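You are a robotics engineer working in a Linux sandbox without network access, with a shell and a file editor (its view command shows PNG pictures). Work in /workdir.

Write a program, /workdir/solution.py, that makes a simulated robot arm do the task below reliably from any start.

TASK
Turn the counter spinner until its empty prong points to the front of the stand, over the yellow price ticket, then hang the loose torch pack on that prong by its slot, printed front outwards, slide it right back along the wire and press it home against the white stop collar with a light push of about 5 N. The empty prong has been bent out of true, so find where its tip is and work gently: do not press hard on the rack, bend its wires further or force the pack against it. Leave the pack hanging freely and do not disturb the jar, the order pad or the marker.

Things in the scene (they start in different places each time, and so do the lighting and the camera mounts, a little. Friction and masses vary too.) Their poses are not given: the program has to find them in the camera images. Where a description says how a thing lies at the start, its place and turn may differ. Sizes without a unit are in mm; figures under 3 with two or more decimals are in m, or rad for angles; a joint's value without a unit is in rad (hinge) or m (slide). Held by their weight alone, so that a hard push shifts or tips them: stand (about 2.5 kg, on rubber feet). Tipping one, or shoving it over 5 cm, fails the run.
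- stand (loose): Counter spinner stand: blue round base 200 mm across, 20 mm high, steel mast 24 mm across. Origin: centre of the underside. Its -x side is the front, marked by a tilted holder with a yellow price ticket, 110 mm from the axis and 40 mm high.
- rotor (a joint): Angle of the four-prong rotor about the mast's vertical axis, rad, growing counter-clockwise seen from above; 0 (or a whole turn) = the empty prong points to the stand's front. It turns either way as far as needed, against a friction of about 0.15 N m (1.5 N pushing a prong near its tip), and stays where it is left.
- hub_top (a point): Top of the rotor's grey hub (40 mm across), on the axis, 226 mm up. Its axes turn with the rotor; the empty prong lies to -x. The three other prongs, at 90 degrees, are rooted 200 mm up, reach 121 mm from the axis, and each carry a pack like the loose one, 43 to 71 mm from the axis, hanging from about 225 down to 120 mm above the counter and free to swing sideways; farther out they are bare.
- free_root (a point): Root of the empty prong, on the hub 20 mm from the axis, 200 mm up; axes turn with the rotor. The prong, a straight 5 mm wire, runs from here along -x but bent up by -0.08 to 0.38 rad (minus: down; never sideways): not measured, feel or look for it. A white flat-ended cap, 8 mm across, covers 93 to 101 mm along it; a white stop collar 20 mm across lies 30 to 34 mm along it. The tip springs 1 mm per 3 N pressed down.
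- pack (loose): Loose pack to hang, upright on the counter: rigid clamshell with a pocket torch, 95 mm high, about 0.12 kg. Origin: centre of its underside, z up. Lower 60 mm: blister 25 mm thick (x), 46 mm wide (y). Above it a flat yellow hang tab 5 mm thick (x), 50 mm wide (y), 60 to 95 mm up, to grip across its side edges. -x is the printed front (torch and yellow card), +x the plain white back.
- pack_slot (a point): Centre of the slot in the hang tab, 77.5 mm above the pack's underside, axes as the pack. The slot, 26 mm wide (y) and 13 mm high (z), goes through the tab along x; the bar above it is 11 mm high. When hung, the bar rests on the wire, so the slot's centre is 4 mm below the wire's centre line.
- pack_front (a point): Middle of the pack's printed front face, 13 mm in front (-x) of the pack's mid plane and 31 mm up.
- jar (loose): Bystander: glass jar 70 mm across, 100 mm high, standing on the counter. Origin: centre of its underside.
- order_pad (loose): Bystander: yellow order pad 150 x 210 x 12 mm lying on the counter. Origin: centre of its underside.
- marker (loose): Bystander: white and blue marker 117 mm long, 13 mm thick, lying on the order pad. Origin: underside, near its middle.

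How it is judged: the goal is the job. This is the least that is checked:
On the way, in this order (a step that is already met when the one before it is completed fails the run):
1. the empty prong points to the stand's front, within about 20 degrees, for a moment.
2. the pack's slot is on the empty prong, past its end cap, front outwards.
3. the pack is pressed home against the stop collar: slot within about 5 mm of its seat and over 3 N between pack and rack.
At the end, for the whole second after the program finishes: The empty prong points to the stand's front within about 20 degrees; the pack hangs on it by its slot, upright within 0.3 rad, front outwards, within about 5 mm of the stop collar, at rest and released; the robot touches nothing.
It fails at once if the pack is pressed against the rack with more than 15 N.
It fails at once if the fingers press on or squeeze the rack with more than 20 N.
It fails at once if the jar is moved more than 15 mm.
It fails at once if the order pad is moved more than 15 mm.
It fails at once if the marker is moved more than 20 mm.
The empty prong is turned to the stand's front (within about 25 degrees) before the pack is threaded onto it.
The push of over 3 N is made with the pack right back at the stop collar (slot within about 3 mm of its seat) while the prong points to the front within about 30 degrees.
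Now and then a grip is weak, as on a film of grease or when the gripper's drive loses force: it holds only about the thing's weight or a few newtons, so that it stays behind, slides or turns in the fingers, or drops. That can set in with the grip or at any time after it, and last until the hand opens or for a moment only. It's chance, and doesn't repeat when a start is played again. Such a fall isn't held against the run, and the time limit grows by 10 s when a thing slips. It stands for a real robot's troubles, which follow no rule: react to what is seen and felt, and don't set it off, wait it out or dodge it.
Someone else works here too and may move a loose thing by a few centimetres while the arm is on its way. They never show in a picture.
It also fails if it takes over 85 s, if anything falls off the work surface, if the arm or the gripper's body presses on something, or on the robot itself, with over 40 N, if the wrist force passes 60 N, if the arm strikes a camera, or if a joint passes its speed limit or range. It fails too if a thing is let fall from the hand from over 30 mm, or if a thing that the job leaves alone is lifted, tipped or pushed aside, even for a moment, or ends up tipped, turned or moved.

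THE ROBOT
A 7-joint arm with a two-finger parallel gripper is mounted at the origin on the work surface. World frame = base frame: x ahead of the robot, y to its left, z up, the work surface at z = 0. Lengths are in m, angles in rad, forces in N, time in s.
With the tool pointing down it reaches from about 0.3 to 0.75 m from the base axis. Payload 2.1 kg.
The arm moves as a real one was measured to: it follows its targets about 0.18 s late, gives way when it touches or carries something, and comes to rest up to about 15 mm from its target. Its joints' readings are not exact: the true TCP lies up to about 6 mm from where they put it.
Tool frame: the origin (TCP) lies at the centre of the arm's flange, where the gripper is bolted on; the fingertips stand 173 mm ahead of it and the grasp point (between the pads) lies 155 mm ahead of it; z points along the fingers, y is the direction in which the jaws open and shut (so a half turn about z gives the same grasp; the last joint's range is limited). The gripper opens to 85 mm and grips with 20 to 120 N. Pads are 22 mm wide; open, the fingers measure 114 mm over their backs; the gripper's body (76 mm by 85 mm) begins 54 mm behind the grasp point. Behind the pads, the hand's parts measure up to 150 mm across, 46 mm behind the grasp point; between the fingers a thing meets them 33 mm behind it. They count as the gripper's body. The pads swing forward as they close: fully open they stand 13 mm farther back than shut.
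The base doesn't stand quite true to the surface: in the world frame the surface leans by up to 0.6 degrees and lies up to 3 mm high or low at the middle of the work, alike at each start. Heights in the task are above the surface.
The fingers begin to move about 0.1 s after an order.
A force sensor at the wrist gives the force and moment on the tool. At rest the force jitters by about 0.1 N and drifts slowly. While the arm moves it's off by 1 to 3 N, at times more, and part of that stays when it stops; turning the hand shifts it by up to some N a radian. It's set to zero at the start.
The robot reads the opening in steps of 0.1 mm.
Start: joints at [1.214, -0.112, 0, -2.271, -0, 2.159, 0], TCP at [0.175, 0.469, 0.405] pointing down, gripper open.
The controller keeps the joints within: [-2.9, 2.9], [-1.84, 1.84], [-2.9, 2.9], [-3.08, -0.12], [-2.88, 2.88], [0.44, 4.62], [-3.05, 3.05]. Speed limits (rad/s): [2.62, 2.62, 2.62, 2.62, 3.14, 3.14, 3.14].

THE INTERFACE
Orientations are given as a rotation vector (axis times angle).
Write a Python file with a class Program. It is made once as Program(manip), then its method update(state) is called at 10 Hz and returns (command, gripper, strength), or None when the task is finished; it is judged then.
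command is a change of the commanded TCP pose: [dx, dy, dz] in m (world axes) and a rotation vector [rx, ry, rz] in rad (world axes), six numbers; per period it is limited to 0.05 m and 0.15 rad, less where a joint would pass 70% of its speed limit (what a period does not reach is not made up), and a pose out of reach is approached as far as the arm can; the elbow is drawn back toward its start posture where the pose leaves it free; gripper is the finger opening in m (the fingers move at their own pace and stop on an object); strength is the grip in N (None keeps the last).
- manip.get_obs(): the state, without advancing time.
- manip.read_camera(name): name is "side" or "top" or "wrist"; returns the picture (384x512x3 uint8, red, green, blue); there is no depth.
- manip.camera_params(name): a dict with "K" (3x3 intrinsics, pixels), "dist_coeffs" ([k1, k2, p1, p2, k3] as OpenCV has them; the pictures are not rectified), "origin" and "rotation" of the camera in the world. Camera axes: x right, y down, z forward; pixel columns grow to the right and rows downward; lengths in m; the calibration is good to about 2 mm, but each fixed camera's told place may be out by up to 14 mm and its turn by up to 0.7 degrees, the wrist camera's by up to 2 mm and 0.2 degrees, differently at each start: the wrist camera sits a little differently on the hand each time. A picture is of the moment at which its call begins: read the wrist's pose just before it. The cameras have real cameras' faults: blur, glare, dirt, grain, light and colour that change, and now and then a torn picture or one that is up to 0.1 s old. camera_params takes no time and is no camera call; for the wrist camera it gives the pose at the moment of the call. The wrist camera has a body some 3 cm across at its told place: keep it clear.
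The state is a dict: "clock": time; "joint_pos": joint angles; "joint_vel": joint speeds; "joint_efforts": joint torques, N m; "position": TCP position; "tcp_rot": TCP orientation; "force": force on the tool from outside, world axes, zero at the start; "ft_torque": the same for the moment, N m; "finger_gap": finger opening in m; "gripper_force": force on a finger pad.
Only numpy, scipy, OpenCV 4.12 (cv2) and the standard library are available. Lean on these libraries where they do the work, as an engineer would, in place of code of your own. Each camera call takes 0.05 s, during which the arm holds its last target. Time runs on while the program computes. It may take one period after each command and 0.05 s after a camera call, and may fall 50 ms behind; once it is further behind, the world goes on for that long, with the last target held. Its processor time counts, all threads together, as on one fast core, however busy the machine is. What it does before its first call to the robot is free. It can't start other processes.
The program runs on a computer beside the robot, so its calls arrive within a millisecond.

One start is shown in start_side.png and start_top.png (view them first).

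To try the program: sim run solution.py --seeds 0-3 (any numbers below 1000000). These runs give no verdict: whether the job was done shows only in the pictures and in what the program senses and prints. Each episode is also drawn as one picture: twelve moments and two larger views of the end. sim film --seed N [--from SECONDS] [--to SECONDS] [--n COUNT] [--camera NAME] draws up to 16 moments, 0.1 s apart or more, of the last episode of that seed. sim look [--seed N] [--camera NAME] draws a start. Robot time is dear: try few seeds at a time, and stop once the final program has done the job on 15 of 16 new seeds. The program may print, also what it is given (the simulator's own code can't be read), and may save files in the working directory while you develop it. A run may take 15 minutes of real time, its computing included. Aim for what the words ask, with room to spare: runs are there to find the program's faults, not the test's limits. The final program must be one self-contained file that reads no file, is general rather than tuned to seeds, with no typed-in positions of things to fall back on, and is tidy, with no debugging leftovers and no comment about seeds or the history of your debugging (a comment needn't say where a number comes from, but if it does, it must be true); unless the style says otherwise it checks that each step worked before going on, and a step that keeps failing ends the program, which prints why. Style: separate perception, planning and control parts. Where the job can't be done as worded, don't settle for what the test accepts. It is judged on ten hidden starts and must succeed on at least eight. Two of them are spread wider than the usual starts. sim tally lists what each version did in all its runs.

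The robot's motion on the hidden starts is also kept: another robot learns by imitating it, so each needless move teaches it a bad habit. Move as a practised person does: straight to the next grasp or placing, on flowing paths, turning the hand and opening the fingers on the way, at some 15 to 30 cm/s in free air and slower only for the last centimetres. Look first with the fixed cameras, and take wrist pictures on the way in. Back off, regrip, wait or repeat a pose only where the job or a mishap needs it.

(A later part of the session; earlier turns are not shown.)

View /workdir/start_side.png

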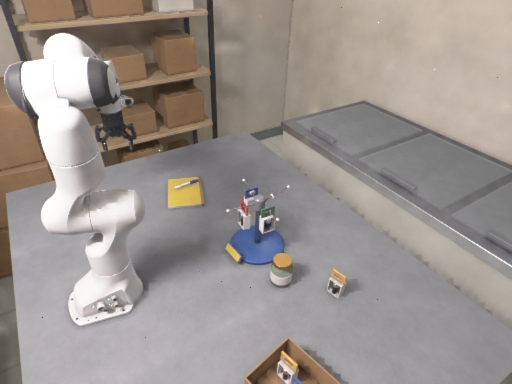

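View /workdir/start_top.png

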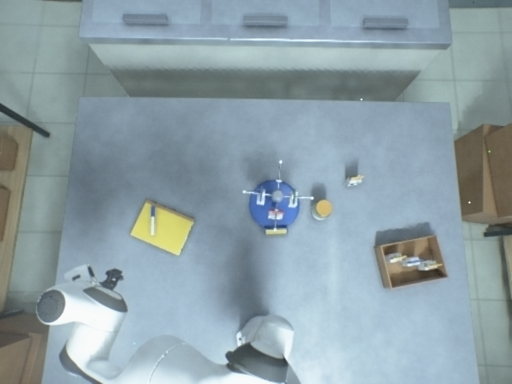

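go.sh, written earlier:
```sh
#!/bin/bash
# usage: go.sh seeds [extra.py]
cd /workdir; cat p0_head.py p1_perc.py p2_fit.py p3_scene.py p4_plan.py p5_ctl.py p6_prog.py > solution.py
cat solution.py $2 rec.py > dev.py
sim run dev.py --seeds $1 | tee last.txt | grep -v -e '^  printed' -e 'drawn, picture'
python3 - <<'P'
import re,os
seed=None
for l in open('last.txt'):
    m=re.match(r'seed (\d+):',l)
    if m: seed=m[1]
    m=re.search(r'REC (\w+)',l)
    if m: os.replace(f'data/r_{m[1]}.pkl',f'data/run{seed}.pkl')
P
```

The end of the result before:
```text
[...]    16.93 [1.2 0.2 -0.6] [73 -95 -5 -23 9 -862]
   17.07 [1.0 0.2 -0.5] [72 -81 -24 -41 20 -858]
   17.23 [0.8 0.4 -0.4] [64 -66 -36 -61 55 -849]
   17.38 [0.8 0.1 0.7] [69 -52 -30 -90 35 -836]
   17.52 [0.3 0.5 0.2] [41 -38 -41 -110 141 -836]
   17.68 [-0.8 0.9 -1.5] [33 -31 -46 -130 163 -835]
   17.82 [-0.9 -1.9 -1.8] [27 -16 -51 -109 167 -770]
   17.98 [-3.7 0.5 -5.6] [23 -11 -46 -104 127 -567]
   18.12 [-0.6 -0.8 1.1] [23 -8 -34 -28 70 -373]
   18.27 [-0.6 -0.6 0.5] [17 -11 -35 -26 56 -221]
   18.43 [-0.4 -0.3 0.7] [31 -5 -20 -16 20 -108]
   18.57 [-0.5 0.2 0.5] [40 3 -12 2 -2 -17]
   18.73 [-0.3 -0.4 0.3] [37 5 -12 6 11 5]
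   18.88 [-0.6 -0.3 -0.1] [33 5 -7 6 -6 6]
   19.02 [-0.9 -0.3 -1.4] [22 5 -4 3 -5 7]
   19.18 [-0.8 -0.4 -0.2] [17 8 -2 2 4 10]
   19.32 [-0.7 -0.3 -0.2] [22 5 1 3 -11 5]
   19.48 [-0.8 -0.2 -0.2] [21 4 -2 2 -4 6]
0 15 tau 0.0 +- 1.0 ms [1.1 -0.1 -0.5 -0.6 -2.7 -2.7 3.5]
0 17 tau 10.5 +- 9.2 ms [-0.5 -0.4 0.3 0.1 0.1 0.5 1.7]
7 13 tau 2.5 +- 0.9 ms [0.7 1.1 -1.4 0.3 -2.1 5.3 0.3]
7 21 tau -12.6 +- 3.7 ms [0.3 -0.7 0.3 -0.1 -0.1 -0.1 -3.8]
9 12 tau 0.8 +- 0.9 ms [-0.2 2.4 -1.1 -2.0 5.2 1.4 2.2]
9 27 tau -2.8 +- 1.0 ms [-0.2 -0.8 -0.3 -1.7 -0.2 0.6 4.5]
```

```bash
cd /workdir; python3 - <<'E'
s=open('p1_perc.py').read()
a=s.index("def find_pack");
s=s[:a]+'''def find_pack(views, rest=UPRIGHT):
    """Score and frame of the likeliest pack, give or take a half turn about its long axis.

    The first view must be from above: there the spare packs show in their brown carton.
    """
    near = lattice(span(0.012, 0.004), span(0.012, 0.004), ANGLES[::5]).reshape(49, -1, 3)
    stencil, tried, best = pack_stencil(rest), [], (0.0, None)
    for spot in np.vstack([yellow_spots(v, rest.p[2] + 0.005) for v in views]):
        if any(np.linalg.norm(spot - t) < 0.008 for t in tried) or cluttered(views[0], spot) > 0.4:
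            continue
        tried.append(spot)
        scores = np.array([match(v, stencil, (spot + near).reshape(-1, 3)) for v in views])
        scores = scores.reshape(len(views), 49, -1)
        yaw = scores.max(1).sum(0).argmax()
        each = np.maximum(scores[:, :, yaw].max(1), 0.02)
        score = each.prod() ** (1 / len(views))
        if score > best[0]:
            place = np.average(spot + near[scores[:, :, yaw].argmax(1), yaw], 0, each)
            best = score, place_pack(rest, place)
    return best


def cluttered(view, spot):
    """The share of a spot's surroundings that is yellow or brown, not bare counter."""
    around = spot + np.vstack([ring(0.05, 0.02, 12), ring(0.075, 0.02, 12)])
    return np.mean(view.cue(YELLOW, around) + view.cue(RED, around) > 0.35)


'''
s=s.replace("PRONG_HEIGHT + np.array([0.005, 0.012])","PRONG_HEIGHT + np.array([0.009, 0.016])").replace("PRONG_HEIGHT + 0.009)","PRONG_HEIGHT + 0.013)")
s=s.replace("caps = ring(PRONG_REACH - 0.004, PRONG_HEIGHT, 4)[[0, 1, 3]]","caps = ring(PRONG_REACH - 0.005, PRONG_HEIGHT + 0.015, 4)[[0, 1, 3]]")
s=s.replace('''    mask = (view.cues[YELLOW] > 0.25).astype(np.uint8)''','''    mask = (view.cues[YELLOW] > 0.25).astype(np.uint8)''').replace("(stats[1:, 4] < 1500)","(stats[1:, 4] < 4000)")
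s=s.replace('''    return [(YELLOW, 1.0, rest(tab)), (YELLOW, -1.2, rest(halo))]''','''    return [(YELLOW, 1.0, rest(TAB_FACE)), (YELLOW, -1.2, rest(halo))]''')
s=s.replace('''    tab = np.vstack([lattice(0.0, span(0.021, 0.007), (-0.011, 0.010, 0.015)),
                     lattice(0.0, (-0.019, 0.019), 0.0)])
''','')
s=s.replace('''

def pack_stencil''','''TAB_FACE = np.vstack([lattice(0.0, span(0.021, 0.007), (-0.011, 0.010, 0.015)),
                      lattice(0.0, (-0.019, 0.019), 0.0)])


def pack_stencil''')
open('p1_perc.py','w').write(s)
E
cat > p3_scene.py <<'E'
# ======================================================================================
# Perception: what is known about the scene
# ======================================================================================

class Track:
    """A Kalman filter over edge fits. Fits that contradict it build a rival estimate, which
    takes over when two pictures in a row agree: the thing has then moved."""

    def __init__(self, state, sigma):
        self.state, self.sigma = np.array(state, float), sigma
        self.covariance = np.diag(np.square(sigma))
        self.fixes, self.misses, self.rival = 0, 0, None

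    @property
    def sure(self):
        return self.fixes >= 2 and self.rival is None

    def drift(self, sigma):
        self.covariance = self.covariance + np.diag(np.square(sigma))

    def search_area(self, least, most):
        """The covariance to search in: its own, widened and capped by these spreads."""
        wide = self.covariance + np.diag(np.square(least))
        return np.linalg.inv(np.linalg.inv(wide) + np.diag(np.square(most) ** -1.0))

    def absorb(self, fix, noise):
        """Take in a fit, the less the more surprising it is. False if it is too surprising."""
        information = fix.information * 4.0 * min(1.0, 30 / (fix.count * fix.support))
        weight = information @ np.linalg.inv(np.eye(len(noise))
                                             + (noise + self.covariance) @ information)
        change = fix.state - self.state
        surprise = change @ weight @ change
        if surprise > 30:
            return False
        gain = self.covariance @ weight / (1 + (surprise / 14) ** 3)
        self.state = self.state + gain @ change
        covariance = self.covariance - gain @ self.covariance
        self.covariance = (covariance + covariance.T) / 2
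        self.fixes, self.misses, self.rival = self.fixes + 1, 0, None
        return True

    def add(self, fix, noise):
        """Returns whether the estimate now agrees with this picture."""
        if fix is not None and self.absorb(fix, noise):
            return True
        self.misses += 1
        if fix is not None:
            if self.rival is None or not self.rival.absorb(fix, noise):
                self.rival = Track(fix.state, self.sigma)
                self.rival.absorb(fix, noise)
            if self.rival.sure:
                self.state, self.covariance = self.rival.state, self.rival.covariance
                self.fixes, self.misses, self.rival = self.rival.fixes, 0, None
        return not self.misses


def best_fix(fixes, least_support):
    """The best supported fit, or None. A fit with few edge points needs more support."""
    def merit(fix):
        return fix.support - 4.0 / fix.count

    return max((f for f in fixes if f and merit(f) > least_support), key=merit, default=None)


def front_evidence(view, pack):
    """Above zero if the pack's -x face is its front: the front is patterned, the back plain."""
    towards = unit(pack.inv()(view.eye) + 0.045 * EZ)[0]
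    face = pack(lattice(np.sign(towards) * 0.0125, np.linspace(-0.019, 0.019, 17),
                        np.linspace(-0.070, -0.028, 8)))
    if abs(towards) < 0.2 or not view.sees(face).all():
        return 0.0
    shade = np.log(view.cue(LIGHT, face).reshape(17, 8) + 0.05)
    pattern = np.median(np.abs(shade[2:] - shade[:-2]))
    return -towards * np.clip((pattern - 0.052) / 0.03, -1, 1)


def tab_is_yellow(view, pack):
    points = pack(TAB_FACE)
    points = points[view.sees(points)]
    return len(points) >= 6 and np.mean(view.cue(YELLOW, points) > 0.1) > 0.6


HALF_TURN = Frame(turn(np.pi * EZ), np.zeros(3))


class Scene:
    """Takes the pictures and keeps the estimates of the rack, the jar and the pack."""

    def __init__(self, manip):
        self.manip = manip
        self.view = self.tool = self.clock = self.blur = self.top_view = None
        self.rack_track = self.fronts = self.jar = None
        self.rack_seen = -np.inf
        self.pack_track = self.attitude = self.rest = None
        self.in_hand, self.facing = False, 0.0

    # ---- estimates

    @property
    def rack(self):
        return Rack(self.rack_track.state)

    @property
    def front(self):
        return self.fronts[0] + np.median(wrap(np.array(self.fronts[-5:]) - self.fronts[0]))

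    @property
    def stand(self):
        return StandSighting(self.rack.centre * [1, 1, 0], self.front, self.rack.yaw)

    @property
    def pack(self):
        """The pack's frame, front along -x: in the tool's frame while held, else the world's."""
        frame = Pack(self.pack_track.state, self.attitude).local
        return frame if self.facing >= 0 else frame @ HALF_TURN

    def expect_rotor(self, yaw):
        track = self.rack_track
        track.state[Rack.YAW] += wrap(yaw - track.state[Rack.YAW])
        track.drift(Rack.spread(0.001, 0, 0.08, 0.03, 0, 0))
        track.fixes, track.rival = 0, None

    def expect_pack(self, frame, rest, facing):
        """Start a new estimate of a pack on the counter, or with no rest, on the wire."""
        self.in_hand, self.rest, self.attitude, self.facing = False, rest, frame.R, facing
        height, lean = (0.004, 0.01) if rest is UPRIGHT else (0.008, 0.15)
        self.pack_track = Track([*frame.p, 0, 0, 0], [0.02, 0.02, height, lean, lean, 0.3])

    def expect_in_hand(self, tool):
        """Start a new estimate of the pack, which the jaws have just centred."""
        held = tool.inv() @ self.pack
        self.in_hand, self.attitude, self.facing = True, held.R, min(abs(self.facing), 3.0)
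        self.pack_track = Track([*held.p * [1, 0, 1], 0, 0, 0],
                                [0.002, 0.0015, 0.002, 0.02, 0.03, 0.05])

    # ---- fixed cameras

    def fixed_views(self):
        return [View(self.manip.read_camera(name), self.manip.camera_params(name))
                for name in ("top", "side")]

    def survey(self):
        """Find the stand, the jar and the pack. Returns the name of what is missing, if any."""
        views = self.fixed_views()
        stand = find_stand(views)
        if stand is None:
            return "stand"
        self.top_view, self.fronts, self.jar = views[0], [stand.front], find_jar(views)
        self.rack_track = Track([*stand.centre[:2], PRONG_HEIGHT, 0, 0, stand.rotor, *BENDS, 0, 0],
                                Rack.spread([0.014, 0.014, 0.004], 0.004, 0.1, 0.14, 0.01, 1e-5))
        for view in views:
            ignore_ticket(view, stand)
        score, pack = find_pack(views)
        if score < 0.1:
            return "pack"
        near = [*pack.p[:2], bearing(pack.R[:, 0])] + lattice(span(0.012, 0.002),
                                                              span(0.012, 0.002), 0.0)
        places = [best_match(view, pack_stencil(UPRIGHT), near)[0] for view in views]
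        facing = sum(front_evidence(v, place_pack(UPRIGHT, p)) for v, p in zip(views, places))
        self.expect_pack(pack, UPRIGHT, facing / 2)
        return None

    def search_fixed(self):
        """A place on the counter where a fixed camera may be showing the pack, or None."""
        found = []
        for view in self.fixed_views():
            self.ignore_other_yellow(view, 0.02)
            found += [find_pack([view], rest) for rest in (UPRIGHT, ON_FACE)]
        found = [(score, pack.p) for score, pack in found
                 if score > 0.2 and cluttered(self.top_view, pack.p * [1, 1, 0]) < 0.4]
        return max(found, key=lambda f: f[0])[1] if found else None

    def ignore_other_yellow(self, view, margin):
        ignore_ticket(view, self.stand)
        if self.jar is not None:
            ignore_lid(view, self.jar, 0.035 + margin)

    # ---- wrist camera

    def snapshot(self):
        """Take a wrist picture. The arm's small errors change as it moves, so estimates of
        things in the world grow less certain."""
        state, params = self.manip.get_obs(), self.manip.camera_params("wrist")
        tool = Frame(turn(state["tcp_rot"]), np.asarray(state["position"]))
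        view = View(self.manip.read_camera("wrist"), params, hand_solids(tool, state["finger_gap"]))
        self.blur = 0.012 * jacobian(state["joint_pos"]) @ state["joint_vel"]
        if self.tool is not None:
            moved = np.linalg.norm(tool.p - self.tool.p)
            turned = np.linalg.norm(rotvec_of(tool.R @ self.tool.R.T))
            sigma = 0.001 * np.sqrt(moved / 0.1 + 2 * turned)
            self.rack_track.drift(Rack.spread(sigma, sigma, 3 * sigma, 2 * sigma, 0, 0))
            if not self.in_hand:
                self.pack_track.drift([sigma] * 5 + [10 * sigma])
        self.view, self.tool, self.clock = view, tool, state["clock"]

    def noise(self, sigma, place):
        """Errors common to all edges of one picture, with the doubt about its moment added."""
        smear = self.blur + np.r_[np.cross(self.blur[3:], place - self.tool.p), 0, 0, 0]
        noise = np.diag(np.square(sigma))
        noise[:6, :6] += np.outer(smear, smear)
        return noise

    def watch_rack(self):
        view, track = self.view, self.rack_track
        solids = pack_solids(self.tool @ self.pack) if self.in_hand else []
        area = track.search_area(Rack.spread(0.002, 0.002, 0.015, 0.025, 0.005, 0.0002),
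                                 Rack.spread(0.007, 0.01, 0.1, 0.2, 0.03, 0.001))
        fixes = [fit_edges(view, Rack, track.state, area, solids)]
        guess = None if track.sure and best_fix(fixes, 0.55) else self.rack_by_colour()
        if guess is not None:
            if np.linalg.norm(guess[:2] - track.state[:2]) > 0.012:
                fixes = [best_fix(fixes, 0.55)]
            area = area + np.diag(Rack.spread([0.003, 0.003, 0], 0, 0.03, 0.03, 0, 0) ** 2)
            fixes.append(fit_edges(view, Rack, guess, area, solids))
        elif not track.fixes:
            return
        noise = self.noise(Rack.spread(0.0004, 0.004, 0.004, 0.008, 0.008, 0.0003), track.state[:3])
        if any(fixes) and track.add(best_fix(fixes, 0.42), noise):
            self.rack_seen = self.clock
            self.watch_ticket(solids)

    def rack_by_colour(self):
        """The rack's state moved to where the picture shows its base and tabs, or None."""
        view, state = self.view, self.rack_track.state.copy()
        place = np.array([state[0], state[1], 0.0])
        if view.sees(place + ring(0.1, 0.02, 16)).mean() < 0.4:
            return None
        for reach, step in ((0.07, 0.01), (0.01, 0.002)):
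            near = place + lattice(span(reach, step), span(reach, step), 0.0)
            place, score = best_match(view, BASE_STENCIL, near)
        if score < 0.25:
            return None
        state[:2] = place[:2]
        near = place + lattice(0.0, 0.0, state[Rack.YAW] + span(np.pi, np.pi / 120))
        scores = match(view, ROTOR_STENCIL[:6], near)
        if scores.max() > max(0.8, scores[len(scores) // 2] + 0.3):
            state[Rack.YAW] = near[scores.argmax(), 2]
        return state

    def watch_ticket(self, solids):
        centre = self.stand.centre
        ticket = Frame(turn(self.front * EZ), centre)(lattice(-0.11, span(0.05, 0.0125), 0.032))
        packs = [(f, ((-0.056, -0.03, -0.085), (-0.02, 0.03, 0.015))) for f in self.rack.loaded]
        if not solids and self.rest is not None and self.view.sees(ticket, packs).all():
            near = centre + lattice(0.0, 0.0, self.front + span(0.5, 0.02))
            place, score = best_match(self.view, TICKET_STENCIL, near)
            if score > 0.4:
                self.fronts.append(place[2])

    def watch_jar(self):
        if self.jar is not None and self.view.sees(self.jar + ring(0.045, 0.1, 8)).all():
            near = self.jar + lattice(span(0.05, 0.005), span(0.05, 0.005), 0.0)
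            scores = match(self.view, LID_STENCIL, near)
            if scores.max() > 0.6:
                self.jar = near[scores > scores.max() - 0.02].mean(0)

    def fit_pack(self, guess, sigma, attitude):
        """An edge fit of a pack in the world; None unless it lies on a yellow tab."""
        fix = fit_edges(self.view, lambda state: Pack(state, attitude), guess,
                        np.diag(np.square(sigma)))
        return fix if fix and tab_is_yellow(self.view, Pack(fix.state, attitude).frame) else None

    def note_pack(self, fix, noise, parent=Frame(np.eye(3), np.zeros(3))):
        if self.pack_track.add(fix, noise):
            self.facing += front_evidence(self.view, Pack(fix.state, self.attitude, parent).frame)

    def watch_loose_pack(self):
        view, track = self.view, self.pack_track
        frame = Pack(track.state, self.attitude).frame
        if not view.sees(frame(lattice(0.0, (-0.025, 0.025), 0.0))).any():
            return
        self.watch_jar()
        self.ignore_other_yellow(view, 0.005)
        upright = self.rest is UPRIGHT
        sigma = [0.003, 0.003, 0.002, 0.008, 0.008, 0.1] if upright else [0.003] * 3 + [0.06] * 3
        fixes = [self.fit_pack(track.state, sigma, self.attitude)] if track.fixes else []
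        if not best_fix(fixes, 0.55):
            rest = Frame(self.attitude, frame.p * EZ)
            place = np.array([*frame.p[:2], track.state[5]])
            for reach, step, angle, notch in ((0.078, 0.006, 1.2, 0.3), (0.006, 0.002, 0.2, 0.05)):
                near = place + lattice(span(reach, step), span(reach, step), span(angle, notch))
                place, score = best_match(view, pack_stencil(rest), near)
            if score > 0.12:
                guess = np.array([*place[:2], track.state[2], 0, 0, place[2]])
                fixes.append(self.fit_pack(guess, sigma, self.attitude))
        self.note_pack(best_fix(fixes, 0.38), self.noise([0.0004] * 3 + [0.008] * 3, frame.p))

    def search_counter(self):
        """Look for the pack anywhere in the wrist picture, standing or lying. True if found."""
        self.watch_jar()
        self.ignore_other_yellow(self.view, 0.005)
        best, best_support = None, 0.42
        for rest in (UPRIGHT, ON_FACE, ON_EDGE):
            score, rough = find_pack([self.view], rest)
            if score < 0.12:
                continue
            lean = 0.01 if rest is UPRIGHT else 0.12
            for twist in (0.0, np.pi):
                attitude = turn(twist * EZ) @ rough.R
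                fix = self.fit_pack(np.r_[rough.p, 0, 0, 0], [0.005] * 3 + [lean, lean, 0.15],
                                    attitude)
                if fix and fix.support > best_support:
                    best, best_support = (Pack(fix.state, attitude).frame, rest), fix.support
        if best:
            self.expect_pack(*best, facing=0.0)
        return best is not None

    def watch_hung_pack(self):
        track, prong = self.pack_track, self.rack.prong
        track.drift([0.0005] * 3 + [0.03] * 3)
        sigma = [0.004, 0.004, 0.002, 0.06, 0.08, 0.12]
        fixes = [self.fit_pack(track.state, sigma, self.attitude)]
        if not best_fix(fixes, 0.5):
            fixes += [self.fit_pack(np.r_[prong([-length, 0, -HANG_DROP]), 0, 0, 0], sigma,
                                    self.attitude) for length in np.linspace(SEAT, CAP_START, 6)]
        self.note_pack(best_fix(fixes, 0.38), self.noise([0.0004] * 3 + [0.01] * 3, prong.p))

    def watch_held_pack(self):
        view, track = self.view, self.pack_track
        track.drift([0.0001] * 3 + [0.001, 0.002, 0.001])

        def fit(area):
            fix = fit_edges(view, lambda state: Pack(state, self.attitude, self.tool),
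                            track.state, area)
            seen = fix and tab_is_yellow(view, Pack(fix.state, self.attitude, self.tool).frame)
            return fix if seen else None

        fixes = [fit(track.search_area([0.001] * 3 + [0.005, 0.02, 0.01], [0.01] * 3 + [0.3] * 3))]
        if track.misses or not best_fix(fixes, 0.5):
            fixes.append(fit(np.diag(np.square([0.004, 0.001, 0.008, 0.02, 0.15, 0.04]))))
        self.note_pack(best_fix(fixes, 0.36), np.diag(np.square([0.0003] * 3 + [0.005] * 3)),
                       self.tool)


E
python3 - <<'E'
s=open('/workdir/p4_plan.py').read()
a=s.index("def turning_route")
s=s[:a]+'''def clearance(poses, gap, rack, jar):
    """The least distance of the hand, in any of these poses, from the rack, jar and counter.

    Everything is modelled as balls (x, y, z, radius). The fingertips may go near the counter.
    """
    hand = [(0, side * y, z, r) for side in (-1, 1) for y, z, r in (
        (gap / 2 + 0.006, 0.160, 0.011), (gap / 2 + 0.012, 0.130, 0.016), (0.052, 0.095, 0.022))]
    hand = np.array(hand + [(0, 0, 0.070, 0.044), (0, 0, 0.020, 0.045), (0, 0, -0.040, 0.055),
                            (0, 0, -0.110, 0.065), (-0.055, 0, 0.020, 0.025),
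                            (-CAMERA_OFFSET, -0.014, 0.030, 0.022)])
    foot = rack.centre * [1, 1, 0]
    groups = [(prong(lattice(-np.linspace(0, PRONG_LENGTH, 8), 0.0, 0.0)), 0.005)
              for prong in [rack.prong] + rack.loaded]
    groups += [(prong(-SEAT * EX) - lattice(0.0, 0.0, (0.01, 0.06)), 0.032) for prong in rack.loaded]
    groups += [(foot + lattice(0.0, 0.0, np.linspace(0.02, 0.21, 9)), 0.02),
               (foot + ring(0.088, 0.008, 32), 0.012)]
    if jar is not None:
        groups += [(jar + ring(0.022, z, 8), 0.014) for z in (0.03, 0.06, 0.088)]
    things = np.vstack([points for points, _ in groups])
    radii = np.concatenate([np.full(len(points), radius) for points, radius in groups])
    balls = np.array([tool_frame(pose)(hand[:, :3]) for pose in poses])
    gaps = np.linalg.norm(balls[:, :, None] - things, axis=-1) - radii - hand[:, 3:]
    return min(gaps.min(), (balls[:, 6:, 2] - hand[6:, 3]).min())


def reachable(pose):
    """Whether the arm can take this pose with its elbow up and its joints within range."""
    goal, azimuth = tool_frame(pose), bearing(pose)
    joints = np.array([azimuth, 0.2, 0.0, -2.0, 0.0, 2.2, azimuth - pose[3]])
    for _ in range(14):
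        tool = link_frames(joints)[-1]
        error = np.r_[goal.p - tool.p, rotvec_of(goal.R @ tool.R.T)]
        step = np.linalg.lstsq(np.delete(jacobian(joints), 2, 1), error, rcond=0.01)[0]
        joints = joints + np.insert(limit(step, 0.6), 2, 0.0)
    low, high = np.array(JOINT_RANGE).T
    return np.linalg.norm(error) < 0.003 and np.all((joints > low + 0.12) & (joints < high - 0.12))


def turning_route(rack, amount, front, sense):
    """Put the shut fingers down behind a loaded prong and push it round to the stand's side.

    The prong is the one whose way leads past the near side of the stand. Returns the route
    to the end of the push, and the one from there up and clear.
    """
    last = front + np.pi + sense * np.pi / 2
    yaws = front + (np.array([1.0, -0.2, -0.4]) if sense > 0 else np.full(3, 1.0))
    skew = last - yaws[1]
    finger = 0.011 * abs(np.sin(skew)) + 0.012 * abs(np.cos(skew)) + WIRE_RADIUS
    entry = last - amount - sense * 0.5
    end = last - sense * (finger - PUSH_GIVE) / PUSH_RADIUS
    low = PUSH_HEIGHT + rack.centre[2] - PRONG_HEIGHT + (0.005 if sense > 0 else 0.0)

    def at(angle, yaw, height):
        return downward(rack.centre + PUSH_RADIUS * heading(angle), yaw, height)

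    approach = [(at(entry, yaws[0], OVER_RACK + 0.01), FAST)]
    sweep = [(at(entry + share * (end - entry), yaws[0] + share * (yaws[1] - yaws[0]), low), SWEEP)
             for share in np.linspace(0.0, 1.0, 11)]
    leave = [(at(end - sense * 0.1, yaws[1], low + 0.02), SWEEP),
             (at(end - sense * 0.1, yaws[2], OVER_RACK), BRISK)]
    return approach + sweep, leave


def hanging_yaw(rack, camera_in_front, from_yaw):
    """The hand's yaw for threading, and the cost of getting it from from_yaw."""
    place = rack.prong(-0.07 * EX)
    base = rack.yaw + (0.0 if camera_in_front else np.pi)
    yaws = bearing(place) + wrap(base - bearing(place)) + np.array([-2, 0, 2]) * np.pi
    costs = [abs(yaw - from_yaw) + 25 * abs(wrist_excess(place, yaw)) for yaw in yaws]
    return yaws[np.argmin(costs)], min(costs)


def picking_yaw(pack, rack, jar, from_yaw):
    """Of the two grasps across the tab, the one with less turning and a clear wrist camera."""
    options = []
    for camera_in_front in (True, False):
        yaw = bearing(pack.R[:, 0]) + (0.0 if camera_in_front else np.pi)
        yaw = bearing(pack.p) + wrap(yaw - bearing(pack.p))
        room = clearance([downward(pack.p + z * EZ, yaw) for z in (0.0, 0.03)], OPEN, rack, jar)
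        cost = (abs(yaw - from_yaw) + hanging_yaw(rack, camera_in_front, yaw)[1]
                + 60 * abs(wrist_excess(pack.p, yaw + np.sign(yaw) * 0.1))
                + 400 * max(0.0, 0.035 - room))
        options.append((cost, yaw))
    return min(options)[1]


def crossing(start, end, rack):
    """A pose between two others that keeps the hand high for as long as it is over the rack."""
    shares = np.linspace(0, 1, 21)
    line = start + shares[:, None] * (end - start)
    over = np.flatnonzero(np.linalg.norm((line[:, :3] - rack.centre)[:, :2], axis=1) < 0.19)
    if not len(over):
        return line[10]
    pose = line[over[-1]]
    pose[2] = max(pose[2], OVER_RACK - 0.01)
    return pose


def picking_route(start, pack, rack, near_yaw):
    """Off the rack at a safe height, then down astride the tab."""
    yaw = near_yaw + wrap(2 * (bearing(pack.R[:, 0]) - near_yaw)) / 2
    yaw -= wrist_excess(pack.p, yaw)
    above = downward(keep_off(pack.p, rack, 0.215), yaw, pack.p[2] + 0.10)
    return [(crossing(start, above, rack), FAST), (above, FAST),
            (downward(pack.p + 0.04 * EZ, yaw), BRISK), (downward(pack.p, yaw), SLOW)]


def on_wire(rack, length, drop=0.0, tilt=1.0, aside=0.0):
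    """The pack's frame this far along the empty prong and this far below its centre line.

    With tilt 1 the pack is square to the wire, with tilt 0 it is upright.
    """
    return rack.prong @ Frame(turn((tilt - 1) * rack.bend * EY), np.array([-length, aside, -drop]))


def carrying_pose(target, held, near_yaw):
    """The hand pose that puts the held pack on a target, as far as the last joint allows."""
    pose = hand_pose(target @ held.inv(), near_yaw)
    excess = wrist_excess(tool_frame(pose).p, pose[3])
    return hand_pose(Frame(turn(-excess * EZ) @ target.R, target.p) @ held.inv(), near_yaw)


def carrying_route(start, rack, held, near_yaw):
    """Lift the pack over the jar's height, go round the rack and line up with the wire."""
    end = carrying_pose(on_wire(rack, STANDOFF), held, near_yaw)
    lined_up = carrying_pose(on_wire(rack, STANDOFF + 0.035), held, near_yaw)
    lifted = downward(keep_off(start[:3], rack, 0.215), start[3], max(start[2], 0.205))
    lifted[3] += np.clip(0.3 * (end[3] - start[3]), -0.6, 0.6)
    to_go = wrap(bearing(lifted[:3] - rack.centre) - rack.yaw - np.pi)
    route = [(start + [0, 0, 0.03, 0, 0, 0], BRISK), (lifted, FAST)]
    for share in (0.35, 0.7):
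        pose = lifted + share * (lined_up - lifted)
        radius = 0.205 - 0.02 * share
        if np.linalg.norm((pose[:3] - rack.centre)[:2]) < radius:
            pose[:2] = (rack.centre - radius * heading(rack.yaw + to_go * (1 - share)))[:2]
        yaw = lifted[3] + 1.15 * share * (lined_up[3] - lifted[3])
        route.append((downward(pose, yaw - wrist_excess(pose, yaw), max(pose[2], end[2]) + 0.015),
                      FAST))
    return route + [(lined_up, BRISK), (end, 0.045)]


def viewing_pose(place, yaw, rack):
    """A pose from which the wrist camera looks down on a place, above everything."""
    point = place + 0.03 * heading(yaw)
    return downward(point, yaw - wrist_excess(point, yaw), OVER_RACK)


def free_spots(near, rack, jar, top_view):
    """Places on the bare counter with room to regrasp the pack, nearest first."""
    spots = lattice(np.arange(0.25, 0.7, 0.035), span(0.49, 0.035), 0.0)
    reach = np.linalg.norm(spots, axis=1)
    free = (reach > 0.38) & (reach < 0.62)
    for thing, room in ((rack.centre, 0.24), (jar, 0.16)):
        if thing is not None:
            free &= np.linalg.norm((spots - thing)[:, :2], axis=1) > room
    spots = spots[free][np.argsort(np.linalg.norm((spots[free] - near)[:, :2], axis=1))]
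    return [spot for spot in spots[:60] if cluttered(top_view, spot) < 0.1]


def backed_off(pose, distance):
    return pose - np.r_[distance * tool_frame(pose).R[:, 2], 0, 0, 0]


def lying_grasp(pack, tilt, near_yaw):
    """A grasp across the blister of a lying pack, with the hand leaning towards the tab."""
    flat = abs(pack.R[2, 0]) > abs(pack.R[2, 1])
    jaws, long = pack.R[:, 1 if flat else 0], pack.R[:, 2]
    up = np.cross(jaws, long)
    up *= np.sign(up[2])
    point = pack(-0.0475 * EZ) + up * (0.0115 if flat else 0.019)
    fingers = -np.cos(tilt) * up - np.sin(tilt) * long
    x = np.cross(jaws, fingers)
    side = np.sign(np.cross(jaws, -EZ) @ heading(near_yaw))
    R = np.column_stack([side * x, side * jaws, fingers])
    return hand_pose(Frame(R, point - GRASP_DEPTH * fingers), near_yaw)


def righting_plan(pack, rack, jar, spots, from_yaw):
    """How to stand a lying pack up: (tilt, grasp yaw, hand pose for setting it down), or None.

    The hand leans towards the tab to grasp, and as far the other way to set the pack down.
    Where there is no room for that, the pack is first laid down somewhere better.
    """
    def roomy(pose):
        way = [backed_off(pose, distance) for distance in (0.0, 0.035, 0.07)]
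        return clearance(way, OPEN, rack, jar) > 0.004 and reachable(pose) and reachable(way[-1])

    yaws = bearing(pack.p) + wrap(bearing(pack.R[:, 2]) + np.array([0, np.pi]) - bearing(pack.p))
    for tilt in (0.78, 0.6, 0.95, 0.0, -0.4, -0.7):
        for yaw in sorted(yaws, key=lambda y: abs(y - from_yaw)):
            grasp = lying_grasp(pack, tilt, yaw)
            if not roomy(grasp):
                continue
            held = tool_frame(grasp).inv() @ pack
            rest = UPRIGHT if tilt > 0.5 else ON_FACE if abs(pack.R[2, 0]) > 0.7 else ON_EDGE
            options = []
            for spot in spots[:12:3]:
                for angle in ANGLES[::15]:
                    for face in (rest, rest @ HALF_TURN):
                        target = place_pack(face, spot + angle * EZ)
                        pose = hand_pose(target @ held.inv(), grasp[3])
                        aim = abs(wrap(bearing(target.R[:, 2]) - bearing(spot) - np.pi))
                        if np.abs(pose[4:]).max() < 1.05 and (rest is UPRIGHT or aim < 1.2):
                            cost = abs(pose[3] - grasp[3]) + 6 * np.linalg.norm(spot - pack.p)
                            options.append((cost, pose))
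            for _, pose in sorted(options, key=lambda option: option[0])[:20]:
                if roomy(pose):
                    return tilt, yaw, pose, rest
    return None


'''
s=s.replace("FAST, BRISK, SWEEP, SLOW = 0.28, 0.18, 0.13, 0.06","FAST, BRISK, SWEEP, SLOW = 0.28, 0.18, 0.14, 0.08\nOPEN, AJAR = 0.070, 0.064       # finger openings for picking up and for letting go")
s=s.replace("PUSH_RADIUS, PUSH_HEIGHT = 0.096, 0.217","PUSH_RADIUS, PUSH_HEIGHT = 0.096, 0.215\nPUSH_GIVE = 0.005               # how far the arm stays behind as it pushes the rotor")
s=s.replace("CAMERA_OFFSET = 0.086","CAMERA_OFFSET = 0.084")
open('/workdir/p4_plan.py','w').write(s)

s=open('/workdir/p5_ctl.py').read()
a=s.index("LINKS =");b=s.index("def twist_between")
kin='''LINKS = ((0, 0.333, 0), (0, 0, -1), (0, 0.316, 1), (0.0825, 0, 1), (-0.0825, 0.384, -1),
         (0, 0, 1), (0.088, 0.107, 1))      # modified DH: a, d, twist in quarter turns
JOINT_RANGE = ((-2.9, 2.9), (-1.84, 1.84), (-2.9, 2.9), (-3.08, -0.12), (-2.88, 2.88),
               (0.44, 4.62), (-3.05, 3.05))


def link_frames(joints):
    frames = [WORLD]
    for (a, d, twist), angle in zip(LINKS, joints):
        frames.append(frames[-1] @ Frame(turn(twist * np.pi / 2 * EX), a * EX)
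                      @ Frame(turn(angle * EZ), d * EZ))
    return frames[1:]


def jacobian(joints):
    frames = link_frames(joints)
    axes, origins = np.array([f.R[:, 2] for f in frames]), np.array([f.p for f in frames])
    return np.hstack([np.cross(axes, origins[-1] - origins), axes]).T


'''
s=s[:a]+s[b:]
s=s.replace('''        self.force = np.asarray(state["force"])
''','''        self.force, self.squeeze = np.asarray(state["force"]), state["gripper_force"]
        self.point = self.tool(GRASP_DEPTH * EZ)

    def halt(self):
        """Want the hand to be where it is."""
        self.pose, self.speed = hand_pose(self.tool, self.pose[3]), 0.0
        self.history = [(self.clock - 0.1, self.pose)]
''')
s=s.replace("self.trim[:3] += 1.5 * self.period * np.clip(self.error[:3], -0.002, 0.002)\n            self.trim[:3] = limit(self.trim[:3], 0.015)","self.trim = limit(self.trim + 1.5 * self.period * limit(self.error[:3], 0.002), 0.015)").replace("self.gap, np.zeros(6)","self.gap, np.zeros(3)").replace("self.trim[:3]","self.trim").replace("< 0.07 and","< 0.05 and")
s=s.replace('''def advance(self, route, hold_at=None):
        """One period's move. With hold_at, it stops that far (in legs) along the route."""''','''def advance(self, route, hold_at=None):
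        """One period's move. With hold_at, it stops at that point of the route (from 1)."""''').replace("16 * hold_at - 6","16 * hold_at - 3")
s=s.replace('''        self.done = here >=''','''        self.waiting = not arm.speed or here >= end
        self.done = here >=''').replace("self.progress, self.done = 0.0, False","self.progress, self.done, self.waiting = 0.0, False, False")
open('/workdir/p5_ctl.py','w').write(s)
s=open('/workdir/p0_head.py').read()
s=s.replace("from scipy.interpolate import BSpline\n","").replace("def turn(rotvec)","WORLD = Frame(np.eye(3), np.zeros(3))\n\n\ndef turn(rotvec)")+kin
open('/workdir/p0_head.py','w').write(s)
for f in('p2_fit.py','p3_scene.py'):
    s=open('/workdir/'+f).read().replace("parent=Frame(np.eye(3), np.zeros(3))","parent=WORLD");open('/workdir/'+f,'w').write(s)
E
cat > p6_prog.py <<'E'
# ======================================================================================
# The job
# ======================================================================================

GRIP = 50.0                     # N
PRESS = 5.0                     # N
BUMP = 9.0                      # N; more than this in free motion is a collision
FRONT_TOLERANCE = 0.17
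THREADED = CAP_START - 0.010    # the slot is past the cap once it is this near the root
PRESS_TILT = 0.5                # between upright and square to the wire


class Mishap(Exception):
    """A step did not work; it can be tried again."""


class Failure(Exception):
    """The job cannot go on."""


class Program:
    """Each step is a generator that yields once per control period."""

    def __init__(self, manip):
        self.manip, self.scene, self.arm = manip, Scene(manip), None
        self.threaded, self.grasp = False, None
        self.job = self.run()

    def update(self, state):
        if self.arm is None:
            self.arm = Arm(state)
        try:
            next(self.job)
        except StopIteration:
            print("Done: the pack hangs at the collar.")
            return None
        except Failure as failure:
            print(f"Stopped: {failure}.")
            return None
        return self.arm.command(), self.arm.opening, GRIP

    def run(self):
        scene, mishap = self.scene, None
        for _ in range(4):
            missing = scene.survey()
            if not missing:
                break
        else:
            raise Failure(f"the fixed cameras do not show the {missing}")
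        for _ in range(8):
            try:
                if mishap:
                    yield from self.recover()
                if self.threaded:
                    yield from self.regrip_on_wire()
                else:
                    if abs(wrap(scene.front - scene.rack.yaw)) > 1.5 * FRONT_TOLERANCE:
                        yield from self.turn_rotor()
                    while scene.rest is not UPRIGHT:
                        yield from self.stand_pack_up()
                    yield from self.pick()
                    yield from self.carry()
                    yield from self.thread()
                yield from self.press_home()
                yield from self.release()
                return
            except Mishap as error:
                mishap = error
                print(f"At {self.arm.clock:.1f} s: {mishap}.")
                self.arm.halt()
        raise Failure(f"too many mishaps, the last: {mishap}")

    # ---- moving and watching

    def observe(self, *watchers):
        """Begin a period: take a wrist picture for the watchers, if any, and read the arm."""
        if watchers:
            self.scene.snapshot()
            for watcher in watchers:
                watcher()
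        self.arm.sense(self.manip.get_obs())

    def follow(self, plan, *watchers, end_speed=0.0, check=None, wait=None):
        """Follow the route that plan() gives, planning it anew each period.

        wait is (point of the route, condition for going past it, what to say if it never holds).
        """
        arm, route = self.arm, plan()
        follower, zero, waited, period = Follower(arm, route, end_speed), arm.force, 0.0, 0
        while not follower.done:
            # A picture lengthens the period, which slows a long turn of the hand.
            period += 1
            long_turn = abs(route[-1][0][3] - arm.pose[3]) > 1.0 and not follower.waiting
            self.observe(*(() if long_turn and period % 3 else watchers))
            if np.linalg.norm(arm.force - zero) > BUMP:
                raise Mishap("the hand met something")
            if check:
                check()
            hold_at = wait[0] if wait and follower.leg < wait[0] + 0.7 and not wait[1]() else None
            waited += arm.period * bool(hold_at and follower.waiting)
            if waited > 1.5:
                raise Mishap(wait[2])
            route = plan()
            follower.advance(route, hold_at)
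            yield

    def move(self, *route, watchers=(), end_speed=0.0):
        yield from self.follow(lambda: route, *watchers, end_speed=end_speed)

    def pause(self, seconds, *watchers, until=lambda: False):
        end = self.arm.clock + seconds
        while self.arm.clock < end and not until():
            self.observe(*watchers)
            yield

    def arrive(self, *watchers):
        arm = self.arm
        yield from self.pause(0.8, *watchers,
                              until=lambda: np.linalg.norm(arm.point - arm.pose[:3]) < 0.0035)

    def close_hand(self, widths):
        """Grip, and check that the jaws hold something firmly and at one of these widths."""
        arm = self.arm
        arm.opening, arm.touching = 0.0, True
        yield from self.pause(0.9, until=lambda: arm.squeeze > 0.6 * GRIP)
        arm.touching = False
        if min(abs(arm.gap - width) for width in widths) > 0.004:
            raise Mishap("the jaws missed the pack")
        if arm.squeeze < 0.4 * GRIP:
            raise Mishap("the grip is weak")

    def open_hand(self, width):
        arm = self.arm
        arm.opening = width
        yield from self.pause(0.8, until=lambda: arm.gap > width - 0.004)
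        arm.touching = False

    def hold(self):
        yield from self.close_hand([TAB_WIDTH])
        self.scene.expect_in_hand(self.arm.tool)
        self.grasp = None

    def slippage(self):
        """How far the pack has shifted and turned in the fingers since it was first seen there."""
        scene = self.scene
        if not scene.pack_track.fixes:
            return 0.0, 0.0
        state = (scene.pack_track.rival or scene.pack_track).state
        if self.grasp is None:
            self.grasp = scene.pack_track.state
        change = state - self.grasp
        return np.linalg.norm(change[:3]), np.linalg.norm(change[3:])

    def check_grip(self, most_shift=0.006):
        if self.arm.gap < TAB_WIDTH - 0.006 or self.scene.pack_track.misses > 4:
            raise Mishap("the pack has left the fingers")
        shift, turned = self.slippage()
        if shift > most_shift or turned > 0.15:
            raise Mishap("the pack slips in the fingers")

    def slot_on_prong(self):
        """The held pack's slot: length along the wire, offset to the side, height above it."""
        return self.scene.rack.prong.inv()(self.arm.tool(self.scene.pack.p)) * [-1, 1, 1]

    # ---- the steps

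    def turn_rotor(self):
        scene, arm = self.scene, self.arm
        arm.opening = 0.0
        for _ in range(3):
            yield from self.push_prong()
            if abs(wrap(scene.front - scene.rack.yaw)) < FRONT_TOLERANCE:
                return
        raise Failure("the empty prong will not come to the front")

    def push_prong(self):
        scene, arm = self.scene, self.arm
        amount = wrap(scene.front - scene.rack.yaw)
        sense, start, pushing = np.sign(amount), arm.pose, False

        def routes():
            nonlocal amount
            if not pushing:
                amount += wrap(scene.front - scene.rack.yaw - amount)
            return turning_route(scene.rack, amount, scene.front, sense)

        def watch():
            nonlocal pushing
            if not pushing:
                scene.watch_rack()
            entry = routes()[0][1][0]
            pushing = pushing or np.linalg.norm(arm.pose[:3] - entry[:3]) < 0.015

        def plan():
            route = routes()[0]
            rise = start + 0.35 * (route[0][0] - start)
            rise[2] = max(rise[2], OVER_RACK)
            return [(rise, FAST)] + route

        yield from self.follow(plan, watch, wait=(2, lambda: scene.rack_track.sure,
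                                                  "the wrist camera does not find the rack"))
        yield from self.pause(0.1)
        scene.expect_rotor(scene.front)
        yield from self.move(*routes()[1], watchers=[scene.watch_rack], end_speed=0.1)
        yield from self.pause(1.0, scene.watch_rack, until=lambda: scene.rack_track.sure)
        if not scene.rack_track.sure:
            raise Mishap("the wrist camera does not find the turned rotor")

    def pick(self):
        scene, arm = self.scene, self.arm
        start, yaw = arm.pose, picking_yaw(scene.pack, scene.rack, scene.jar, arm.pose[3])
        arm.opening = OPEN

        def plan():
            route = picking_route(start, scene.pack, scene.rack, yaw)
            if clearance([route[-1][0]], OPEN, scene.rack, scene.jar) < 0.008:
                arm.opening = AJAR - 0.002
            return route

        yield from self.follow(plan, scene.watch_rack, scene.watch_loose_pack,
                               wait=(3, lambda: scene.pack_track.sure and scene.pack_track.misses < 3,
                                     "the wrist camera does not find the pack"))
        yield from self.arrive(scene.watch_loose_pack)
        if np.linalg.norm(scene.pack.p - arm.point) > 0.008:
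            raise Mishap("the pack is not between the fingers")
        yield from self.hold()

    def carry(self):
        scene, arm = self.scene, self.arm
        start, began, in_front = arm.pose, arm.clock, scene.pack.R[0, 0] > 0
        yaw = hanging_yaw(scene.rack, in_front, start[3])[0]

        def plan():
            nonlocal in_front, yaw
            if in_front != (scene.pack.R[0, 0] > 0):
                in_front = not in_front
                yaw = hanging_yaw(scene.rack, in_front, arm.pose[3])[0]
            return carrying_route(start, scene.rack, scene.pack, yaw)

        watchers = scene.watch_held_pack, scene.watch_rack
        yield from self.follow(plan, *watchers, end_speed=0.02, check=self.check_grip)

        def prong_in_sight():
            return scene.rack_track.sure and scene.rack_seen > max(began, arm.clock - 1.5)

        if not prong_in_sight():
            yield from self.look_over_prong(prong_in_sight)
        if abs(wrap(scene.front - scene.rack.yaw)) > 1.5 * FRONT_TOLERANCE:
            raise Mishap("the empty prong has left the front")
        if scene.facing == 0 or not scene.pack_track.fixes:
            raise Mishap("the wrist camera does not show the pack in the hand")

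    def look_over_prong(self, found):
        """Raise the pack beside and above the prong for a full view, then line up again."""
        scene, yaw = self.scene, self.arm.pose[3]
        watchers = scene.watch_held_pack, scene.watch_rack

        def at(length, height, aside=0.0, tilt=1.0):
            return carrying_pose(on_wire(scene.rack, length, -height, tilt, aside), scene.pack, yaw)

        over = at(0.07, 0.125, -0.07, 0.0)
        yield from self.follow(lambda: [(at(STANDOFF + 0.04, 0.0), SLOW),
                                        (at(STANDOFF + 0.04, 0.11), BRISK), (over, BRISK)],
                               *watchers, check=self.check_grip)
        yield from self.pause(1.0, *watchers, until=found)
        if not found():
            raise Mishap("the wrist camera does not find the empty prong")
        yield from self.follow(lambda: [(at(STANDOFF + 0.04, 0.11), BRISK),
                                        (at(STANDOFF + 0.04, 0.0), BRISK), (at(STANDOFF, 0.0), 0.045)],
                               *watchers, end_speed=0.02, check=self.check_grip)

    def thread(self):
        """Pass the slot over the cap. If the cap meets the tab, try a little higher and lower."""
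        scene, arm = self.scene, self.arm
        length = STANDOFF
        for lift in (0.0, 0.002, -0.002, 0.004, -0.004):
            zero, waited, blocked = arm.force, 0.0, False
            while not blocked or length < STANDOFF - 0.003:
                self.observe(scene.watch_held_pack, scene.watch_rack)
                along, aside, above = self.slot_on_prong()
                self.threaded = along < CAP_START - 0.003
                self.check_grip()
                if along < THREADED + 0.004:
                    return
                if not blocked and (zero - arm.force) @ scene.rack.prong.R[:, 0] > 2.5:
                    print(f"At {arm.clock:.1f} s: the cap meets the tab.")
                    arm.halt()
                    blocked, length = True, along
                entering = PRONG_LENGTH + 0.003 < length < PRONG_LENGTH + 0.009
                if blocked:
                    length += 0.03 * arm.period
                elif entering and waited < 1.0 and (abs(above - lift) > 0.001 or abs(aside) > 0.003):
                    waited += arm.period
                else:
                    length -= 0.022 * arm.period
                arm.steer(carrying_pose(on_wire(scene.rack, length, -lift), scene.pack, arm.pose[3]),
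                          0.05)
                yield
            yield from self.pause(0.3, scene.watch_held_pack, scene.watch_rack)
        raise Mishap("the slot will not pass the cap")

    def press_home(self):
        """Slide back along the wire, letting the pack down on to it, and push on the collar."""
        scene, arm = self.scene, self.arm
        rack, held = scene.rack, scene.pack
        first = length = -rack.prong.inv()(tool_frame(arm.pose)(held.p))[0]
        first_drop = -self.slot_on_prong()[2]
        first_tilt = 1.0 if first_drop < HANG_DROP / 2 else 0.0
        zero, give, steady, deadline = arm.force, np.zeros(2), 0, arm.clock + 8
        while steady < 3:
            self.observe(scene.watch_held_pack, *([] if arm.touching else [scene.watch_rack]))
            self.check_grip(0.004)
            if not arm.touching:
                rack, held = scene.rack, scene.pack
            along = self.slot_on_prong()[0]
            force = (arm.force - zero) @ rack.prong.R
            push = -force[0]
            if along > SEAT + 0.006 and push < 2:
                zero = zero + 0.5 * force[0] * rack.prong.R[:, 0]
            arm.touching = arm.touching or (push > 1.5 and along < SEAT + 0.006)
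            steady = steady + 1 if push > PRESS - 0.4 else 0
            if along < SEAT - 0.006 or arm.clock > deadline:
                raise Mishap("the collar is not felt")
            length -= arm.period * min(0.003 * (PRESS + 0.4 - push) + 2.5 * max(0, length - SEAT - 0.004),
                                       0.05)
            sideways = force[1:] - np.clip(force[1:], -2.0, 2.0)
            give = limit(give + 0.002 * arm.period * sideways, 0.003)
            share = np.clip((first - length) / 0.03, 0, 1)
            drop = first_drop + share * (HANG_DROP - 0.0005 - first_drop) - give[1]
            target = on_wire(rack, length, drop, first_tilt + share * (PRESS_TILT - first_tilt), give[0])
            arm.steer(carrying_pose(target, held, arm.pose[3]), 0.06)
            yield
        along = self.slot_on_prong()[0]
        print(f"Pressed with {push:.1f} N, {1000 * (along - SEAT):+.1f} mm from the seat.")
        if along > SEAT + 0.003:
            raise Mishap("the pack sticks short of the collar")
        relaxed = hand_pose(arm.tool, arm.pose[3])
        for _ in range(2):
            self.observe()
            arm.steer(relaxed, 0.04)
            yield

    def release(self):
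        scene = self.scene
        yield from self.let_go_on_wire()
        pack = scene.pack
        along, aside, above = scene.rack.prong.inv()(pack.p) * [-1, 1, 1]
        if along > SEAT + 0.004 or abs(above + HANG_DROP) > 0.005 or pack.R[2, 2] < np.cos(0.25):
            raise Mishap("the pack does not hang properly at the collar")

    def let_go_on_wire(self):
        """Open, rise clear and watch the pack until it hangs still."""
        scene, arm = self.scene, self.arm
        if scene.in_hand:
            yield from self.open_hand(AJAR)
            slot = arm.tool(scene.pack.p)
            scene.expect_pack(Frame(on_wire(scene.rack, 0, tilt=0.0).R, slot), None, 10.0)
        arm.opening = AJAR
        away = arm.pose.copy()
        away[2] = max(away[2], scene.pack.p[2] + 0.065)
        sightings = []

        def watch():
            scene.watch_rack()
            scene.watch_hung_pack()
            if not scene.pack_track.misses:
                sightings.append(scene.pack(-0.05 * EZ))

        def still():
            return len(sightings) >= 4 and np.ptp(sightings[-4:], axis=0).max() < 0.002

        yield from self.move((away, BRISK), watchers=[watch])
        yield from self.pause(3.0, watch, until=still)
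        if not scene.pack_track.sure:
            self.threaded = False
            raise Mishap("the pack is not on the wire")

    # ---- mishaps

    def recover(self):
        """Get back to an empty hand, clear of things, and a pack whose place is known."""
        scene, arm = self.scene, self.arm
        if self.threaded:
            if scene.in_hand or not scene.pack_track.sure:
                yield from self.let_go_on_wire()
            return
        place = arm.tool(scene.pack.p) if scene.in_hand else scene.pack.p
        if scene.in_hand and arm.gap > TAB_WIDTH - 0.006:
            place = yield from self.put_down()
        yield from self.open_hand(OPEN)
        if scene.in_hand:
            scene.expect_pack(place_pack(UPRIGHT, place * [1, 1, 0]), UPRIGHT, 0.0)
        yield from self.find_pack_again(place)

    def put_down(self):
        """Stand the held pack on the counter. Returns where it is left."""
        scene, arm = self.scene, self.arm
        self.observe(scene.watch_held_pack)
        pack, start = arm.tool @ scene.pack, arm.pose
        if pack.p[2] > SLOT_HEIGHT + 0.045:
            spots = free_spots(pack.p, scene.rack, scene.jar, scene.top_view)
            if not spots:
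                raise Failure("there is no free place to put the pack down")
            spot = spots[0]
        else:
            spot = pack.p * [1, 1, 0]
        floor = scene.rack.centre[2] - PRONG_HEIGHT
        yaw = start[3] - wrist_excess(spot, start[3])
        clear = downward(keep_off(start[:3], scene.rack, 0.17), yaw) if start[2] > 0.15 else start

        def plan():
            down = downward(spot, yaw, floor + scene.pack.p[2] - GRASP_DEPTH + SLOT_HEIGHT + 0.001)
            return [(clear, BRISK), (downward(spot, yaw, max(start[2], down[2])), FAST),
                    (downward(spot, yaw, min(start[2], down[2] + 0.02)), BRISK), (down, 0.05)]

        def check():
            if arm.gap < TAB_WIDTH - 0.006:
                raise Mishap("the pack has left the fingers")

        yield from self.follow(plan, scene.watch_held_pack, check=check)
        yield from self.arrive()
        return spot

    def find_pack_again(self, place):
        """Search with the wrist camera: from here, from above the place where the pack was
        lost, and then wherever the fixed cameras suggest."""
        scene, arm = self.scene, self.arm
        self.observe(scene.watch_rack)
        if scene.search_counter() and scene.rest is UPRIGHT and arm.pose[2] < 0.15:
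            clear = downward(arm.pose, arm.pose[3], max(arm.pose[2], SLOT_HEIGHT + 0.045))
            yield from self.move((clear, BRISK), watchers=[scene.watch_loose_pack])
            return
        for attempt in range(4):
            yaw = arm.pose[3] if attempt == 0 else bearing(place) + 1.2 * (-1) ** attempt
            view = viewing_pose(place, yaw, scene.rack)
            rise = backed_off(arm.pose, 0.05)
            high = downward(keep_off(rise[:3], scene.rack, 0.2 * (rise[2] < 0.2)), rise[3], OVER_RACK)
            yield from self.move((rise, BRISK), (high, FAST), (view, FAST), watchers=[scene.watch_rack])
            for _ in range(3):
                self.observe(scene.watch_rack)
                if scene.search_counter():
                    return
                yield
            hint = scene.search_fixed()
            place = place if hint is None else hint
        raise Failure("the pack cannot be found")

    def stand_pack_up(self):
        scene, arm = self.scene, self.arm
        yield from self.pause(0.6, scene.watch_loose_pack, until=lambda: scene.pack_track.fixes > 2)
        spots = free_spots(scene.pack.p, scene.rack, scene.jar, scene.top_view)
        plan = righting_plan(scene.pack, scene.rack, scene.jar, spots, arm.pose[3])
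        if plan is None:
            raise Failure("the fallen pack lies where the hand cannot take it safely")
        tilt, yaw, down, rest = plan
        start, arm.opening = arm.pose, OPEN

        def route():
            grasp = lying_grasp(scene.pack, tilt, yaw)
            above = backed_off(grasp, 0.07)
            above[:3] = keep_off(above[:3], scene.rack, 0.22) + 0.10 * EZ
            high = above.copy()
            high[2], high[4:] = max(high[2], start[2] - 0.03), high[4:] / 2
            return [(high, FAST), (above, FAST), (backed_off(grasp, 0.06), BRISK), (grasp, 0.06)]

        yield from self.follow(route, scene.watch_loose_pack)
        yield from self.arrive()
        yield from self.close_hand([0.046, 0.025])
        width, held, grasp = arm.gap, arm.tool.inv() @ scene.pack, arm.pose
        down[2] += scene.rack.centre[2] - PRONG_HEIGHT + 0.002
        lifted = grasp + [0, 0, 0.04, 0, 0, 0]
        lifted[:3] = keep_off(lifted[:3], scene.rack, 0.2)
        height = 0.15 if np.linalg.norm((down - grasp)[:2]) > 0.06 else 0.09

        def at(share):
            return np.r_[down[:2] if share == 1 else lifted[:2] + share * (down - lifted)[:2],
                         height, grasp[3:] + share * (down - grasp)[3:]]

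        def check():
            if arm.gap < width - 0.006:
                raise Mishap("the pack has left the fingers")

        yield from self.follow(lambda: [(lifted, BRISK), (at(0.15), BRISK), (at(1), FAST),
                                        (down + [0, 0, 0.008, 0, 0, 0], SLOW)], check=check)
        yield from self.pause(0.3)
        zero, arm.touching = arm.force, True
        while arm.force[2] - zero[2] < 2.0 and arm.pose[2] > down[2] - 0.010:
            self.observe()
            arm.steer(arm.pose - [0, 0, 0.01, 0, 0, 0], 0.015)
            yield
        arm.halt()
        place = arm.tool(held.p)
        yield from self.open_hand(OPEN)
        long = (arm.tool @ held).R[:, 2 * (rest is not UPRIGHT)]
        scene.expect_pack(place_pack(rest, np.array([*place[:2], bearing(long)])), rest, 0.0)
        away = backed_off(arm.pose, 0.07)
        yield from self.move((away, BRISK), (downward(place, away[3], 0.2), FAST))
        yield from self.find_pack_again(place)
E
sed -i 's/sc.rack_track.drift(.06\*e,wrap(sc.front-sc.rack.yaw)\*e)/sc.expect_rotor(sc.front)/' replay.py
sed -i "s/opening=s.arm.opening/opening=s.arm.opening,sq=s.arm.squeeze/" rec.py
./go.sh 14; ./go.sh 9
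```

```text
seed 14: stopped at 29.53 s: the program stopped with an error, or used up its computing time (29.53 s, 0.33 s of it while the program computed)
  peaks (forces smoothed over 0.04 s; joint_speed as a share of its limit): {'wrist_N': 5.05, 'joint_speed': 0.42}
    Traceback (most recent call last):
      File "/workdir/dev.py", line 1831, in update
        _pk.dump((s.log,s.rec.pics),open('data/r_%s.pkl'%h,'wb')); print('REC',h,'t=%.1f'%st['clock'])
        ~~~~~~~~^^^^^^^^^^^^^^^^^^^^^^^^^^^^^^^^^^^^^^^^^^^^^^^^^
    OSError: [Errno 27] File too large
    At 8.8 s: the hand met something.
    Pressed with 5.4 N, -2.2 mm from the seat.
    Done: the pack hangs at the collar.
1 run
seed 9: stopped at 46.08 s: the program stopped with an error, or used up its computing time (46.08 s, 0.53 s of it while the program computed)
  peaks (forces smoothed over 0.04 s; joint_speed as a share of its limit): {'wrist_N': 9.21, 'joint_speed': 0.5}
    Traceback (most recent call last):
      File "/workdir/dev.py", line 1831, in update
        _pk.dump((s.log,s.rec.pics),open('data/r_%s.pkl'%h,'wb')); print('REC',h,'t=%.1f'%st['clock'])
        ~~~~~~~~^^^^^^^^^^^^^^^^^^^^^^^^^^^^^^^^^^^^^^^^^^^^^^^^^
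    OSError: [Errno 27] File too large
    At 8.8 s: the hand met something.
    At 13.7 s: the hand met something.
    At 18.5 s: the hand met something.
    At 23.4 s: the hand met something.
    At 31.0 s: the hand met something.
    Pressed with 5.0 N, -2.0 mm from the seat.
    Done: the pack hangs at the collar.
1 run
```

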